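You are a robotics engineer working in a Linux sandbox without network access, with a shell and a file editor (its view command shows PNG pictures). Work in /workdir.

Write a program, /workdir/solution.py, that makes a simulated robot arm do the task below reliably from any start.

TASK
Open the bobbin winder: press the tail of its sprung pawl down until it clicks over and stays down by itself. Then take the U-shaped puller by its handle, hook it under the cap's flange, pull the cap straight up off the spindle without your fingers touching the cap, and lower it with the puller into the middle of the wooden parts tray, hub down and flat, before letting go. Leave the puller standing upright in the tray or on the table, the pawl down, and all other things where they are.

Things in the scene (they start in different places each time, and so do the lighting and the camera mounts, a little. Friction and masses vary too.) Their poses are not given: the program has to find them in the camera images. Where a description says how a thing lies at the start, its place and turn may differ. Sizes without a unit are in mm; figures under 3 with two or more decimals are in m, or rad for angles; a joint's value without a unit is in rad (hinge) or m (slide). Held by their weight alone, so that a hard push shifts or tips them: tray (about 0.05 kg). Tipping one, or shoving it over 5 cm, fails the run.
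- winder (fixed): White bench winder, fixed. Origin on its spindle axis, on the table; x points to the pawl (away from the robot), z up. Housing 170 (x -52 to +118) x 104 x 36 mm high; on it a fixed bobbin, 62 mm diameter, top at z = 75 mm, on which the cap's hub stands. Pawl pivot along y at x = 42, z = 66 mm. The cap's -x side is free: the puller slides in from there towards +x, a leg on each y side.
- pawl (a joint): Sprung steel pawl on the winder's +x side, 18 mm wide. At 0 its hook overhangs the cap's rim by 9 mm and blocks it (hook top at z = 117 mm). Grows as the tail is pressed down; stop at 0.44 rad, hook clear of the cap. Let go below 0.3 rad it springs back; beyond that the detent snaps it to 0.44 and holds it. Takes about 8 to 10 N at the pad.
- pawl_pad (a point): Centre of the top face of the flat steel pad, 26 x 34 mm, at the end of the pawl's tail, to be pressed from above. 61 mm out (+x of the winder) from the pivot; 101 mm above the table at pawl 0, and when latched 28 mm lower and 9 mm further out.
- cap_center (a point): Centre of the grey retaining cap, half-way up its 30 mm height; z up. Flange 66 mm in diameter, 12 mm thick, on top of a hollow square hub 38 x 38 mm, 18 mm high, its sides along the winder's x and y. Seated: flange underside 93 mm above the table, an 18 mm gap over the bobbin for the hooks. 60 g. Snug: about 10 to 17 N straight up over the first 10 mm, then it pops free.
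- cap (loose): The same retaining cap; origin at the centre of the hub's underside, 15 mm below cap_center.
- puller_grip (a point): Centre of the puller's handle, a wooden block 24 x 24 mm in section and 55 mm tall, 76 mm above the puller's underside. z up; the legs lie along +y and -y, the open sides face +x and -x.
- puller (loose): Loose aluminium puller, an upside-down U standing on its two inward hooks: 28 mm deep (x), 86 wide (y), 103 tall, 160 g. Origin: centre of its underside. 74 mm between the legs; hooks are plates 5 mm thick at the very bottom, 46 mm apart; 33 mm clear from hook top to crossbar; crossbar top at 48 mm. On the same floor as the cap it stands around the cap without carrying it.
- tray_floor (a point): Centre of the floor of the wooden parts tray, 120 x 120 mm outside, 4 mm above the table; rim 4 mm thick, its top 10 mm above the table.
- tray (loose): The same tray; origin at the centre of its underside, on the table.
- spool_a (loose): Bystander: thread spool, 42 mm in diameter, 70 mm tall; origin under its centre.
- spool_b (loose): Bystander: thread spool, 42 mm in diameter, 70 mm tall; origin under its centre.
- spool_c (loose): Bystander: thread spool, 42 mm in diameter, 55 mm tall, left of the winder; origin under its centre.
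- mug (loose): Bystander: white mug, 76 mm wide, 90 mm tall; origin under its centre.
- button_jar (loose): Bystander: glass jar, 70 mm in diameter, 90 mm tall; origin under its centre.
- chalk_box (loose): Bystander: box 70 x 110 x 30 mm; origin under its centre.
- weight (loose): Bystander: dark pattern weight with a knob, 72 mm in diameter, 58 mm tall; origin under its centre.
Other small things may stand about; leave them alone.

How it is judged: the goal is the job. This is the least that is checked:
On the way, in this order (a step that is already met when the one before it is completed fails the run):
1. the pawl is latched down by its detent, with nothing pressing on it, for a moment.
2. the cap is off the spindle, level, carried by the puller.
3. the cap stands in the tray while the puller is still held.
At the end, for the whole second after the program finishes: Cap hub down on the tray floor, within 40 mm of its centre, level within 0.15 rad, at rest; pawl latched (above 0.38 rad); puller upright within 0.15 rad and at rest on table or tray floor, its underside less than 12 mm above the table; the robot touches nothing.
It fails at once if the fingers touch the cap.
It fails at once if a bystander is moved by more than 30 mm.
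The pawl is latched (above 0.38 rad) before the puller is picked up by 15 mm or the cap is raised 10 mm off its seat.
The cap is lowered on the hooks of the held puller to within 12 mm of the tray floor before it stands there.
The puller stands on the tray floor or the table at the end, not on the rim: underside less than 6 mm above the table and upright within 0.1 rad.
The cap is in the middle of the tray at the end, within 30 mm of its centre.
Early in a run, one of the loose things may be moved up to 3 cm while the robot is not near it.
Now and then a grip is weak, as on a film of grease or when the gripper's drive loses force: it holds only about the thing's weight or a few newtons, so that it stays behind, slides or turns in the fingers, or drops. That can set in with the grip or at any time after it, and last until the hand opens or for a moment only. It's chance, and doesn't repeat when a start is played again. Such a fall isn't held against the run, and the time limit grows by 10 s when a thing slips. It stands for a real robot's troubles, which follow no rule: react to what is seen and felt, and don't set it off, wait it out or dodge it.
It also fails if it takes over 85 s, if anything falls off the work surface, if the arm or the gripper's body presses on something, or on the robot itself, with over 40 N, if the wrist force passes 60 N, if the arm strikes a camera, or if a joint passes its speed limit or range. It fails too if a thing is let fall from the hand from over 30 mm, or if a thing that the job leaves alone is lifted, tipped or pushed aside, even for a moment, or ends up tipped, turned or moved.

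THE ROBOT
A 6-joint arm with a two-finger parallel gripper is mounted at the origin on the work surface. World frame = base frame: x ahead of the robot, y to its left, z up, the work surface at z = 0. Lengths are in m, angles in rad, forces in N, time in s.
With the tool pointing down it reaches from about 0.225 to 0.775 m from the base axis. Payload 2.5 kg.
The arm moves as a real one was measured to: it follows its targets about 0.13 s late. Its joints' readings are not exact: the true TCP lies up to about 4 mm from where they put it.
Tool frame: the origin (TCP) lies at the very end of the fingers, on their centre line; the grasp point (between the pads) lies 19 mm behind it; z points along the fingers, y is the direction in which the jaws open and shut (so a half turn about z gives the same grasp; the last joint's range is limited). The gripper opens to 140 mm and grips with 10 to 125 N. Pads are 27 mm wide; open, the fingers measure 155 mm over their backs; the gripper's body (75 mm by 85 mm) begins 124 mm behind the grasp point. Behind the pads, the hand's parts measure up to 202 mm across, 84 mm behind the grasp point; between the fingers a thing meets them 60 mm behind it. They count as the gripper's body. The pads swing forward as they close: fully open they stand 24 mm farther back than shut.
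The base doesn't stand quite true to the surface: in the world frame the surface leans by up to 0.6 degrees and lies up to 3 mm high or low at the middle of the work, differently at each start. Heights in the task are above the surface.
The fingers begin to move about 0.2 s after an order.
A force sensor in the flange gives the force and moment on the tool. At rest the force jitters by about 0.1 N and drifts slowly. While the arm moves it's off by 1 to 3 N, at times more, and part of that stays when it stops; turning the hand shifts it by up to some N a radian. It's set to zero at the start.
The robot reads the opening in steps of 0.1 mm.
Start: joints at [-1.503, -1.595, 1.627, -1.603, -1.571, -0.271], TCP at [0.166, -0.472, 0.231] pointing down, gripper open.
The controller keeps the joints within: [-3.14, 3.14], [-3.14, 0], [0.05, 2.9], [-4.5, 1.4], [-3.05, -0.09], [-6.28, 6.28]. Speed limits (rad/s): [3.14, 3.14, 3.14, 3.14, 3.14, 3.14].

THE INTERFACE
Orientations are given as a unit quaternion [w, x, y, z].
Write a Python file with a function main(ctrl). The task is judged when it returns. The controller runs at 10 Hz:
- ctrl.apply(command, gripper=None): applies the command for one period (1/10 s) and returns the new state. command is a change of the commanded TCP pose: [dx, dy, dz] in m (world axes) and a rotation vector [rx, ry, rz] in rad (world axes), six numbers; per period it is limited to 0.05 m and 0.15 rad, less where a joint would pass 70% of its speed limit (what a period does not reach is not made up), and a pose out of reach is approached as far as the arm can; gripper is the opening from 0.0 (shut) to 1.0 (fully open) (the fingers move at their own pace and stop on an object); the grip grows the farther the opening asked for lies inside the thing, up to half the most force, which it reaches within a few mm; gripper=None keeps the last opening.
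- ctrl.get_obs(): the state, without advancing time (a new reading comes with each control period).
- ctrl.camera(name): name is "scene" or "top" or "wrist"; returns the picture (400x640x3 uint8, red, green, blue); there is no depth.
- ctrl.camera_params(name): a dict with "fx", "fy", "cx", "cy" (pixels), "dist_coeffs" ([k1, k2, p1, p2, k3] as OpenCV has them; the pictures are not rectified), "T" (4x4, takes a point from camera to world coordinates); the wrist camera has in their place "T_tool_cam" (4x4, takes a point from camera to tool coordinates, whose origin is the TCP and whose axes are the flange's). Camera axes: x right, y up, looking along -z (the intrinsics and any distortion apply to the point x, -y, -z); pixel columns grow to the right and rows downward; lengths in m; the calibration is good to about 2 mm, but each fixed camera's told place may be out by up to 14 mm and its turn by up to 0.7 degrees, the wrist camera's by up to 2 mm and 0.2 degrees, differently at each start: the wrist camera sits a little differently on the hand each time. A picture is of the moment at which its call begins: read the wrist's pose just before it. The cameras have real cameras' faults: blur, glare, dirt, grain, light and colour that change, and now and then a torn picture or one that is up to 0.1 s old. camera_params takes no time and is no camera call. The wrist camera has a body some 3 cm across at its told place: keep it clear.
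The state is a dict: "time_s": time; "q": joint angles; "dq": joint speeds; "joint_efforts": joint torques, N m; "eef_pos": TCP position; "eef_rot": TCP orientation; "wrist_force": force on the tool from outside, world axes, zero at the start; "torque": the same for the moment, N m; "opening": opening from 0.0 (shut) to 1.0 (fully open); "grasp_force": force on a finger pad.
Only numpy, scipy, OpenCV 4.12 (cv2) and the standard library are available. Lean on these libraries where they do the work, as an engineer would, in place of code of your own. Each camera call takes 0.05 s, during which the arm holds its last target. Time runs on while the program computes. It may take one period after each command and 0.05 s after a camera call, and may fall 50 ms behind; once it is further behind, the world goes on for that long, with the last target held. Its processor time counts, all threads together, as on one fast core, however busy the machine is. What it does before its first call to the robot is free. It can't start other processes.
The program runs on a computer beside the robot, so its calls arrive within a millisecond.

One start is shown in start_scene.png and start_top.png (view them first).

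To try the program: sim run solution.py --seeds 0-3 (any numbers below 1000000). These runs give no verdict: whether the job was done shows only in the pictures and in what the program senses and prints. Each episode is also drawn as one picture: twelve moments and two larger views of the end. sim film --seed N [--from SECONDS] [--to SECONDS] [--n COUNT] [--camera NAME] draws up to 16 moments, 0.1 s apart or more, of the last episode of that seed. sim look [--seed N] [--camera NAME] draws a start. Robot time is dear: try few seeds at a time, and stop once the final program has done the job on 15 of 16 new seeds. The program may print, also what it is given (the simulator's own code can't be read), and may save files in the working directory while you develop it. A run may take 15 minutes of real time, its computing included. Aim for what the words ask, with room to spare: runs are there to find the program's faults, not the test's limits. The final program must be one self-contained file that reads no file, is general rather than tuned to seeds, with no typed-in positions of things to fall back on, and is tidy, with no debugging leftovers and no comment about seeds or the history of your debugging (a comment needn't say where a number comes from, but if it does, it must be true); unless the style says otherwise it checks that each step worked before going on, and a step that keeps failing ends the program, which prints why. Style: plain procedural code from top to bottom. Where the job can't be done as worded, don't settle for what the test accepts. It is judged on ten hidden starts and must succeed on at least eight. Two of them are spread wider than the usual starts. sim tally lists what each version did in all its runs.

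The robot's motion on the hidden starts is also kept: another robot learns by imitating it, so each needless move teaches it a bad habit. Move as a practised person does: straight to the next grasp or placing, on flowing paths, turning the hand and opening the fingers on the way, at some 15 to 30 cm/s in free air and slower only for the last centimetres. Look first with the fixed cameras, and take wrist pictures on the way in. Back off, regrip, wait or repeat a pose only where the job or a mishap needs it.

View /workdir/start_scene.png

View /workdir/start_top.png

```bash
cd /workdir; ls -la; sim --help; sim run --help; sim look --help; sim film --help; nproc; python3 -c "import cv2,scipy,numpy;print(cv2.__version__,scipy.__version__,numpy.__version__)"
```

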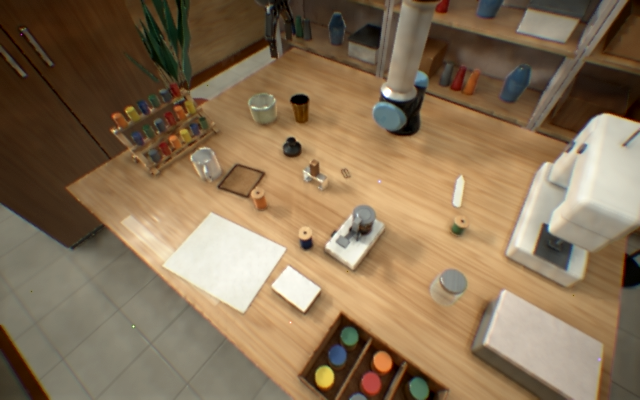

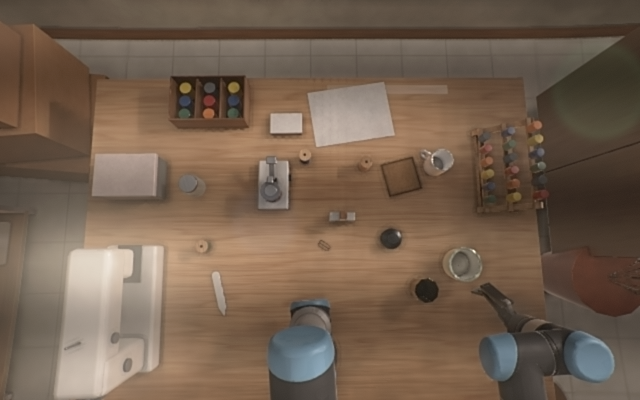

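```text
total 612
drwxr-xr-x  3 agent agent   4096 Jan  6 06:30 .
drwxr-xr-x 23 root  root    4096 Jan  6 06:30 ..
drwxr-xr-x  2 agent agent   4096 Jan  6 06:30 pics
-rw-r--r--  1 agent agent 344099 Jan  1  1970 start_scene.png
-rw-r--r--  1 agent agent 266176 Jan  1  1970 start_top.png
usage: sim [-h] {run,look,film,tally} ...

positional arguments:
  {run,look,film,tally}

options:
  -h, --help            show this help message and exit
usage: sim run [-h] [--seeds SEEDS] [--film] program

positional arguments:
  program

options:
  -h, --help     show this help message and exit
  --seeds SEEDS
  --film
usage: sim look [-h] [--seed SEED] [--camera CAMERA]

options:
  -h, --help       show this help message and exit
  --seed SEED
  --camera CAMERA
usage: sim film [-h] [--seed SEED] [--from START] [--to STOP] [--n N]
                [--camera CAMERA]

options:
  -h, --help       show this help message and exit
  --seed SEED
  --from START
  --to STOP
  --n N
  --camera CAMERA
4
4.12.0 1.16.1 2.3.5
```

```bash
cd /workdir; mkdir -p data; cat > grab.py <<'E'
import numpy as np, cv2, pickle, os, time
def main(ctrl):
    d={'obs':ctrl.get_obs()}
    for n in ('scene','top','wrist'):
        d[n]=ctrl.camera(n); d[n+'_p']=ctrl.camera_params(n)
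    k=len([f for f in os.listdir('data') if f.startswith('s')])
    pickle.dump(d,open('data/s%d.pkl'%k,'wb'))
    if k==0:
        print(d['obs'])
        for n in ('scene','top','wrist'): print(d[n+'_p'])
E
time sim run grab.py --seeds 0-1; ls data pics; sim tally
```

```text
seed 0: ran (1.45 s)
  peaks (forces smoothed over 0.04 s; joint_speed as a share of its limit): {'wrist_N': 0.02, 'joint_speed': 0.0}
  printed:
    {'time_s': 0.0, 'q': array([-1.503336, -1.594512,  1.62726 , -1.603488, -1.5708  , -0.27138 ]), 'dq': array([ 0.00194368, -0.00100765, -0.00400079, -0.00177171, -0.00311923,
           -0.00018593]), 'joint_efforts': array([-3.59705420e-02, -2.21647944e+01, -2.36993243e+01, -2.71426245e+00,
           -2.06159745e-02,  2.67565707e-02]), 'eef_pos': array([ 0.16616442, -0.47156384,  0.23117393]), 'eef_rot': array([-2.06783248e-05,  8.16208791e-01, -5.77757050e-01, -1.92082521e-05]), 'wrist_force': array([0., 0., 0.]), 'torque': array([-6.67417568e-05, -9.39077840e-04,  5.68057952e-04]), 'grasp_force': 0.0, 'opening': 0.9999428571428571}
    {'fx': 293.47222222222223, 'fy': 293.47222222222223, 'cx': 327.0388888888889, 'cy': 193.57222222222222, 'dist_coeffs': array([0., 0., 0., 0., 0.]), 'T': array([[-0.62444061, -0.61898299,  0.47637588,  0.95496736],
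           [ 0.78086149, -0.50889119,  0.36233285,  0.32009915],
           [ 0.01814561,  0.59823893,  0.8011123 ,  0.82391924],
           [ 0.        ,  0.        ,  0.        ,  1.        ]])}
    {'fx': 354.7666666666667, 'fy': 354.7666666666667, 'cx': 319.5, 'cy': 199.5, 'dist_coeffs': array([-0.05,  0.06,  0.  ,  0.  ,  0.  ]), 'T': array([[-0.01300091,  0.98785992, -0.15480231,  0.36140953],
           [-0.99990603, -0.01351721, -0.00228303, -0.03241911],
           [-0.00434781,  0.15475808,  0.98794283,  1.21930142],
           [ 0.        ,  0.        ,  0.        ,  1.        ]])}
    {'fx': 223.26666666666665, 'fy': 239.26666666666665, 'cx': 319.59999999999997, 'cy': 197.9333333333333, 'dist_coeffs': array([0., 0., 0., 0., 0.]), 'T_tool_cam': array([[ 7.06542264e-04,  9.67602614e-01,  2.52477094e-01,
             8.43121864e-02],
           [ 9.99999348e-01, -9.10243487e-04,  6.90011802e-04,
             6.30069949e-03],
           [ 8.97472853e-04,  2.52476441e-01, -9.67602626e-01,
            -2.24682600e-01],
           [ 0.00000000e+00,  0.00000000e+00,  0.00000000e+00,
             1.00000000e+00]])}
seed 1: ran (1.45 s)
  peaks (forces smoothed over 0.04 s; joint_speed as a share of its limit): {'wrist_N': 0.02, 'joint_speed': 0.0}
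2 run
data:
s0.pkl
s1.pkl

pics:
version 1, grab.py: 2 runs, on seeds 0-1; peak wrist force 0 N, highest fall 0 mm, largest shift of a thing to be left alone 0 mm
The program as it stands hasn't run.

real	0m20.006s
user	0m0.053s
sys	0m0.008s
```

```bash
cd /workdir; for s in 2 3; do sim look --seed $s --camera top; done; sim look --seed 2; ls -la . pics; python3 -c "
import pickle,cv2,numpy as np
ims=[]
for k in range(2):
    d=pickle.load(open('data/s%d.pkl'%k,'rb'))
    ims.append(np.hstack([d[n] for n in ('scene','top','wrist')]))
    print(d['top_p'],d['scene_p'],d['wrist_p'])
cv2.imwrite('v.png',np.vstack(ims)[...,::-1])
"
```

View /workdir/v.png

```text
picture: /workdir/pics/look_1.png
picture: /workdir/pics/look_2.png
picture: /workdir/pics/look_3.png
.:
total 620
drwxr-xr-x  4 agent agent   4096 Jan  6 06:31 .
drwxr-xr-x 23 root  root    4096 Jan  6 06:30 ..
drwxr-xr-x  2 agent agent   4096 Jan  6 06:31 data
-rw-r--r--  1 agent agent    393 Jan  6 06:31 grab.py
drwxr-xr-x  2 agent agent   4096 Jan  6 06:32 pics
-rw-r--r--  1 agent agent 344099 Jan  1  1970 start_scene.png
-rw-r--r--  1 agent agent 266176 Jan  1  1970 start_top.png

pics:
total 972
drwxr-xr-x 2 agent agent   4096 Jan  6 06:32 .
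drwxr-xr-x 4 agent agent   4096 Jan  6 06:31 ..
-rw-r--r-- 1 agent agent 352658 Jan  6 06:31 look_1.png
-rw-r--r-- 1 agent agent 295906 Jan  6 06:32 look_2.png
-rw-r--r-- 1 agent agent 329856 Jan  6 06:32 look_3.png
{'fx': 354.7666666666667, 'fy': 354.7666666666667, 'cx': 319.5, 'cy': 199.5, 'dist_coeffs': array([-0.05,  0.06,  0.  ,  0.  ,  0.  ]), 'T': array([[-0.01300091,  0.98785992, -0.15480231,  0.36140953],
       [-0.99990603, -0.01351721, -0.00228303, -0.03241911],
       [-0.00434781,  0.15475808,  0.98794283,  1.21930142],
       [ 0.        ,  0.        ,  0.        ,  1.        ]])} {'fx': 293.47222222222223, 'fy': 293.47222222222223, 'cx': 327.0388888888889, 'cy': 193.57222222222222, 'dist_coeffs': array([0., 0., 0., 0., 0.]), 'T': array([[-0.62444061, -0.61898299,  0.47637588,  0.95496736],
       [ 0.78086149, -0.50889119,  0.36233285,  0.32009915],
       [ 0.01814561,  0.59823893,  0.8011123 ,  0.82391924],
       [ 0.        ,  0.        ,  0.        ,  1.        ]])} {'fx': 223.26666666666665, 'fy': 239.26666666666665, 'cx': 319.59999999999997, 'cy': 197.9333333333333, 'dist_coeffs': array([0., 0., 0., 0., 0.]), 'T_tool_cam': array([[ 7.06542264e-04,  9.67602614e-01,  2.52477094e-01,
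         8.43121864e-02],
       [ 9.99999348e-01, -9.10243487e-04,  6.90011802e-04,
         6.30069949e-03],
       [ 8.97472853e-04,  2.52476441e-01, -9.67602626e-01,
        -2.24682600e-01],
       [ 0.00000000e+00,  0.00000000e+00,  0.00000000e+00,
         1.00000000e+00]])}
{'fx': 354.7666666666667, 'fy': 354.7666666666667, 'cx': 319.5, 'cy': 199.5, 'dist_coeffs': array([-0.05,  0.06,  0.  ,  0.  ,  0.  ]), 'T': array([[-0.01972103,  0.98754237, -0.15611261,  0.3440037 ],
       [-0.9997686 , -0.02082026, -0.00540901, -0.01136468],
       [-0.00859194,  0.15596981,  0.98772445,  1.23279624],
       [ 0.        ,  0.        ,  0.        ,  1.        ]])} {'fx': 293.47222222222223, 'fy': 293.47222222222223, 'cx': 327.0388888888889, 'cy': 193.57222222222222, 'dist_coeffs': array([0., 0., 0., 0., 0.]), 'T': array([[-0.58894779, -0.63654993,  0.49794044,  0.96745699],
       [ 0.80807937, -0.47310976,  0.35096281,  0.30602436],
       [ 0.01217513,  0.60907417,  0.79301981,  0.76945828],
       [ 0.        ,  0.        ,  0.        ,  1.        ]])} {'fx': 223.26666666666665, 'fy': 239.26666666666665, 'cx': 319.59999999999997, 'cy': 197.9333333333333, 'dist_coeffs': array([0., 0., 0., 0., 0.]), 'T_tool_cam': array([[ 7.06542264e-04,  9.67602614e-01,  2.52477094e-01,
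         8.43120147e-02],
       [ 9.99999348e-01, -9.10243487e-04,  6.90011802e-04,
         6.30233511e-03],
       [ 8.97472853e-04,  2.52476441e-01, -9.67602626e-01,
        -2.24681489e-01],
       [ 0.00000000e+00,  0.00000000e+00,  0.00000000e+00,
         1.00000000e+00]])}
```

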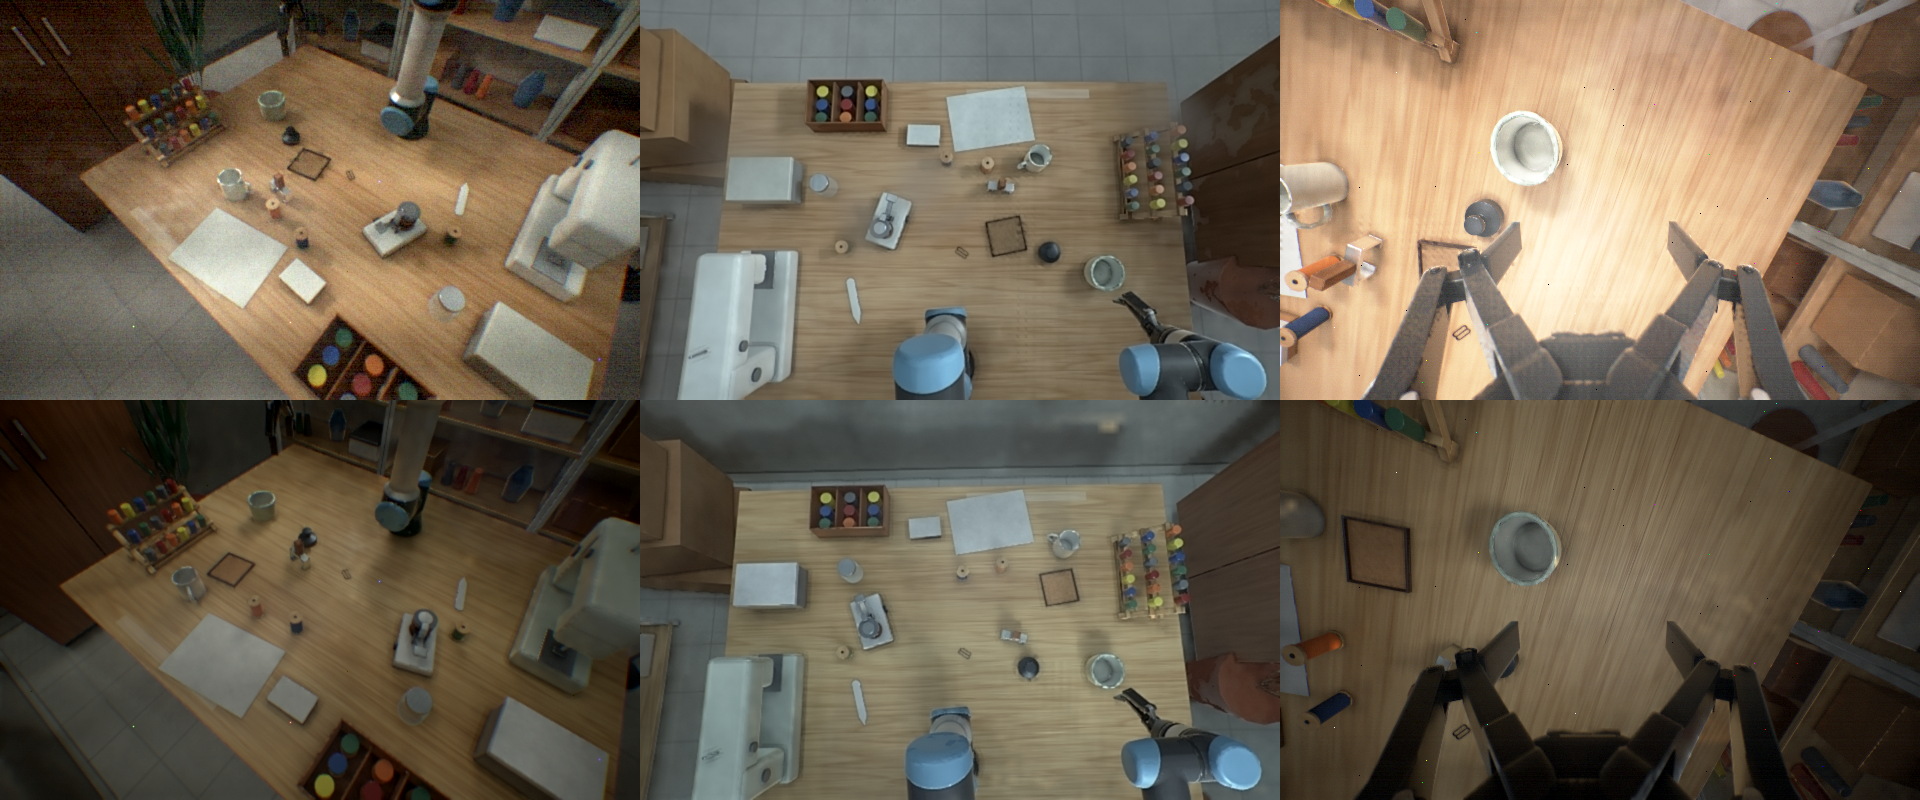

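```bash
cd /workdir; mkdir -p looks; time (for s in $(seq 2 25); do p=$(sim look --seed $s --camera top | cut -d' ' -f2); cp $p looks/top_$s.png; done); python3 -c "
import cv2,numpy as np
ims=[cv2.imread('looks/top_%d.png'%s) for s in range(2,26)]
print(ims[0].shape)
ims=[cv2.resize(i[90:310,140:500],None,fx=1.35,fy=1.35,interpolation=cv2.INTER_CUBIC) for i in ims]
cv2.imwrite('v.png',np.vstack([np.hstack(ims[r*4:r*4+4]) for r in range(6)]))
"
```

View /workdir/v.png

```text
(400, 640, 3)

real	1m52.946s
user	0m1.054s
sys	0m0.269s
```

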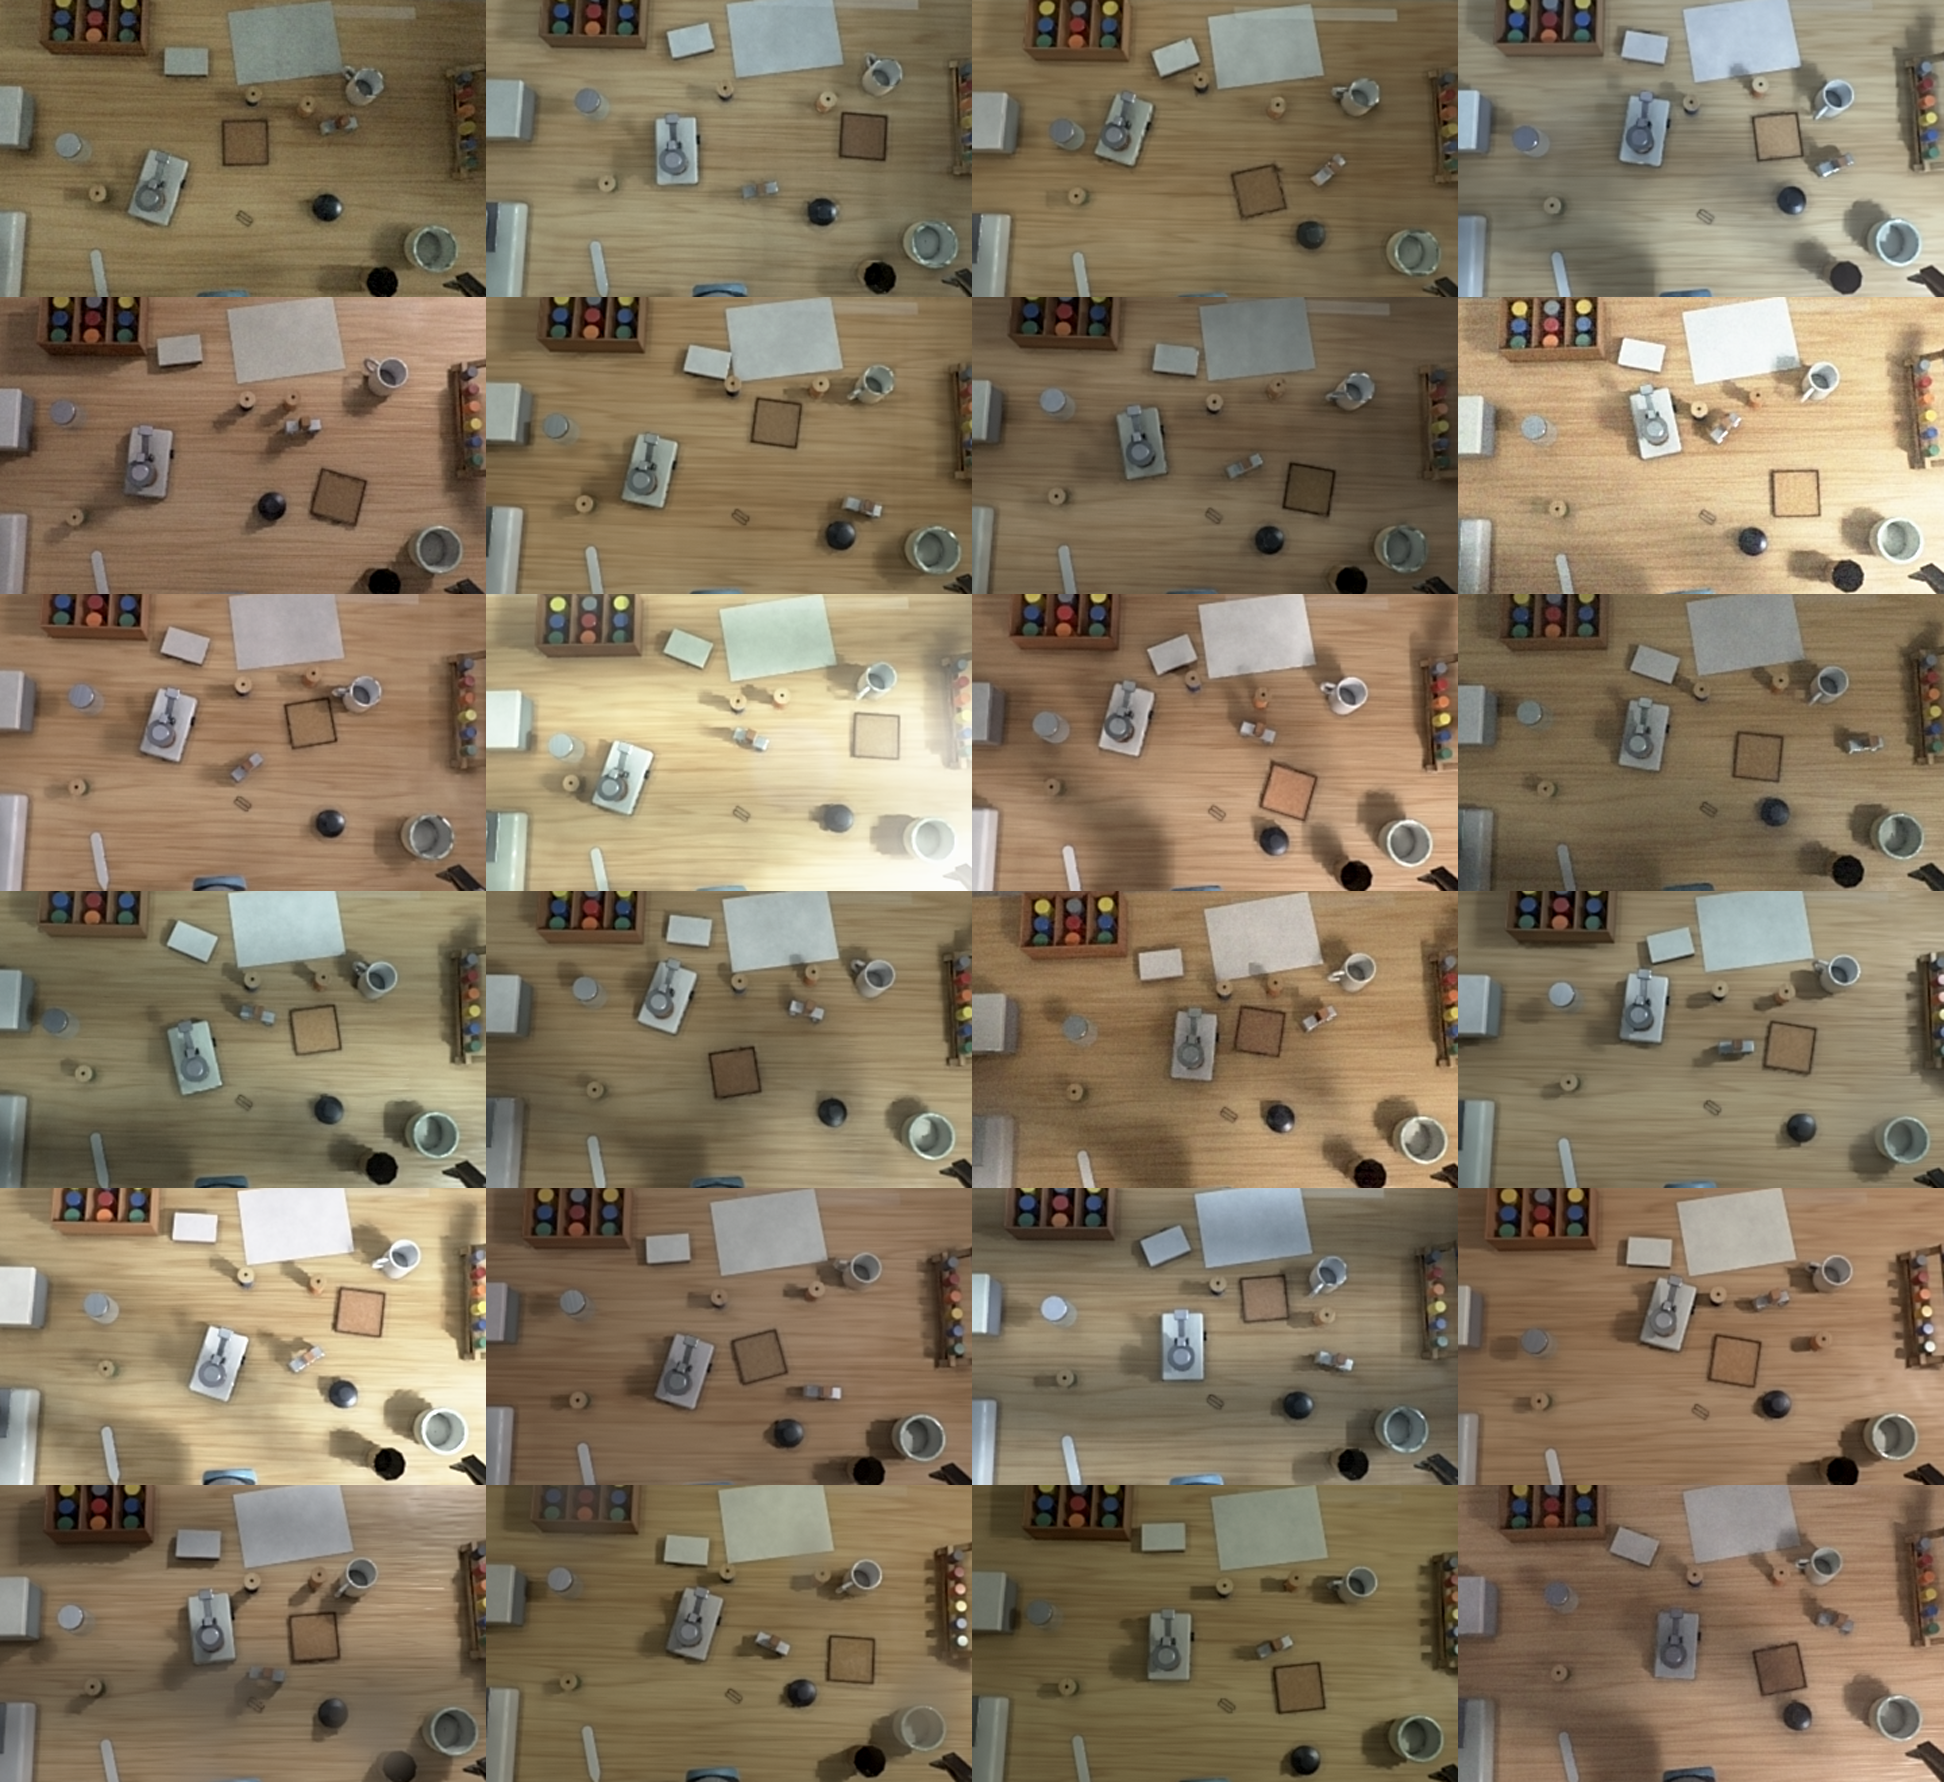

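```bash
cd /workdir; cat > explore.py <<'E'
import numpy as np, cv2, pickle
from scipy.spatial.transform import Rotation as Rot
def main(ctrl):
    o=ctrl.get_obs(); P=o['eef_pos'].copy(); R=Rot.from_quat(o['eef_rot'],scalar_first=True)
    tp=ctrl.camera_params('top'); out=[]
    def bp(u,v,z):
        T=tp['T']; d=T[:3,:3]@[(u-tp['cx'])/tp['fx'],-(v-tp['cy'])/tp['fy'],-1]
        return T[:3,3]+d*(z-T[2,3])/d[2]
    def go(p,r,g=None,v=.25):
        nonlocal P,R
        p=np.array(p); rv=(r*R.inv()).as_rotvec(); d=p-P
        n=int(max(np.linalg.norm(d)/v*10*1.3,np.linalg.norm(rv)/.08,3))
        s=np.diff((1-np.cos(np.linspace(0,np.pi,n+1)))/2)
        for k in s: ctrl.apply(np.r_[d*k,rv*k],g)
        P,R=p,r
        for i in range(5): o=ctrl.apply(np.zeros(6),g)
        print(np.round(o['eef_pos']-P,4),np.round(o['wrist_force'],2),o['opening'])
        out.append((o,ctrl.camera('wrist')))
    def dn(y,t=0): return Rot.from_euler('z',y)*Rot.from_euler('y',t)*Rot.from_euler('x',np.pi)
    w=bp(246,226,.1); pu=bp(361,187,.05); tr=bp(366,236,0); print(w,pu,tr)
    go([tr[0]-.03,tr[1],.2],dn(0),0.)
    go([tr[0]-.03,tr[1],.08],dn(0),0.)
    go([pu[0]-.06,pu[1],.16],dn(0),.4)
    go([pu[0],pu[1],.13],dn(0),.4)
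    go([pu[0]-.11,pu[1],.1],dn(0),.4)
    go([pu[0]-.11,pu[1],.2],dn(0),.4)
    go([w[0],w[1]-.1,.2],dn(-.3),0.)
    go([w[0]+.1,w[1]-.03,.15],dn(-.3),0.)
    go([w[0]-.02,w[1],.15],dn(-.3),0.)
    go([w[0]-.12,w[1]+.03,.13],dn(-.3),0.)
    go([w[0]-.03,w[1]-.15,.13],dn(-.3),0.)
    go([w[0]-.0,w[1]-.15,.06],dn(1.27),0.)
    pickle.dump((out,ctrl.camera_params('wrist')),open('data/e0.pkl','wb'))
E
sim run explore.py --seeds 0; python3 -c "
import pickle,cv2,numpy as np
out,p=pickle.load(open('data/e0.pkl','rb'))
ims=[i for o,i in out]
cv2.imwrite('v.png',np.vstack([np.hstack(ims[r*3:r*3+3]) for r in range(4)])[...,::-1])
"
```

View /workdir/v.png

```text
seed 0: ran (18.55 s, 0.05 s of it while the program computed)
  peaks (forces smoothed over 0.04 s; joint_speed as a share of its limit): {'wrist_N': 2.14, 'joint_speed': 0.4}
  printed:
    [0.45523256 0.20346952 0.1       ] [ 0.5851451  -0.16940546  0.05      ] [ 0.42388108 -0.18705526  0.        ]
    [ 0. -0.  0.] [-6.96 -2.21 -1.21] 0.0
    [ 0. -0.  0.] [-6.79 -2.48  0.57] 0.0
    [-0.  0.  0.] [-7.09 -2.51 -0.71] 0.3998142857142857
    [ 0. -0.  0.] [-6.61 -2.87 -0.46] 0.3998142857142857
    [ 0. -0.  0.] [-6.18 -2.01 -0.04] 0.3998142857142857
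    [ 0. -0. -0.] [-5.48 -1.81 -1.15] 0.3998142857142857
    [ 0. -0. -0.] [-5.27 -2.25 -0.69] 0.0
    [-0. -0.  0.] [-5.64 -1.32  0.35] 0.0
    [ 0. -0.  0.] [-4.11 -1.47 -0.91] 0.0
    [ 0. -0.  0.] [-4.22 -1.91  0.03] 0.0
    [ 0. -0.  0.] [-5.34 -1.46 -0.25] 0.0
    [ 0. -0.  0.] [-5.66 -9.73 -0.16] 0.0
seed 0 drawn, picture: /workdir/pics/film_3_0.png
1 run
```

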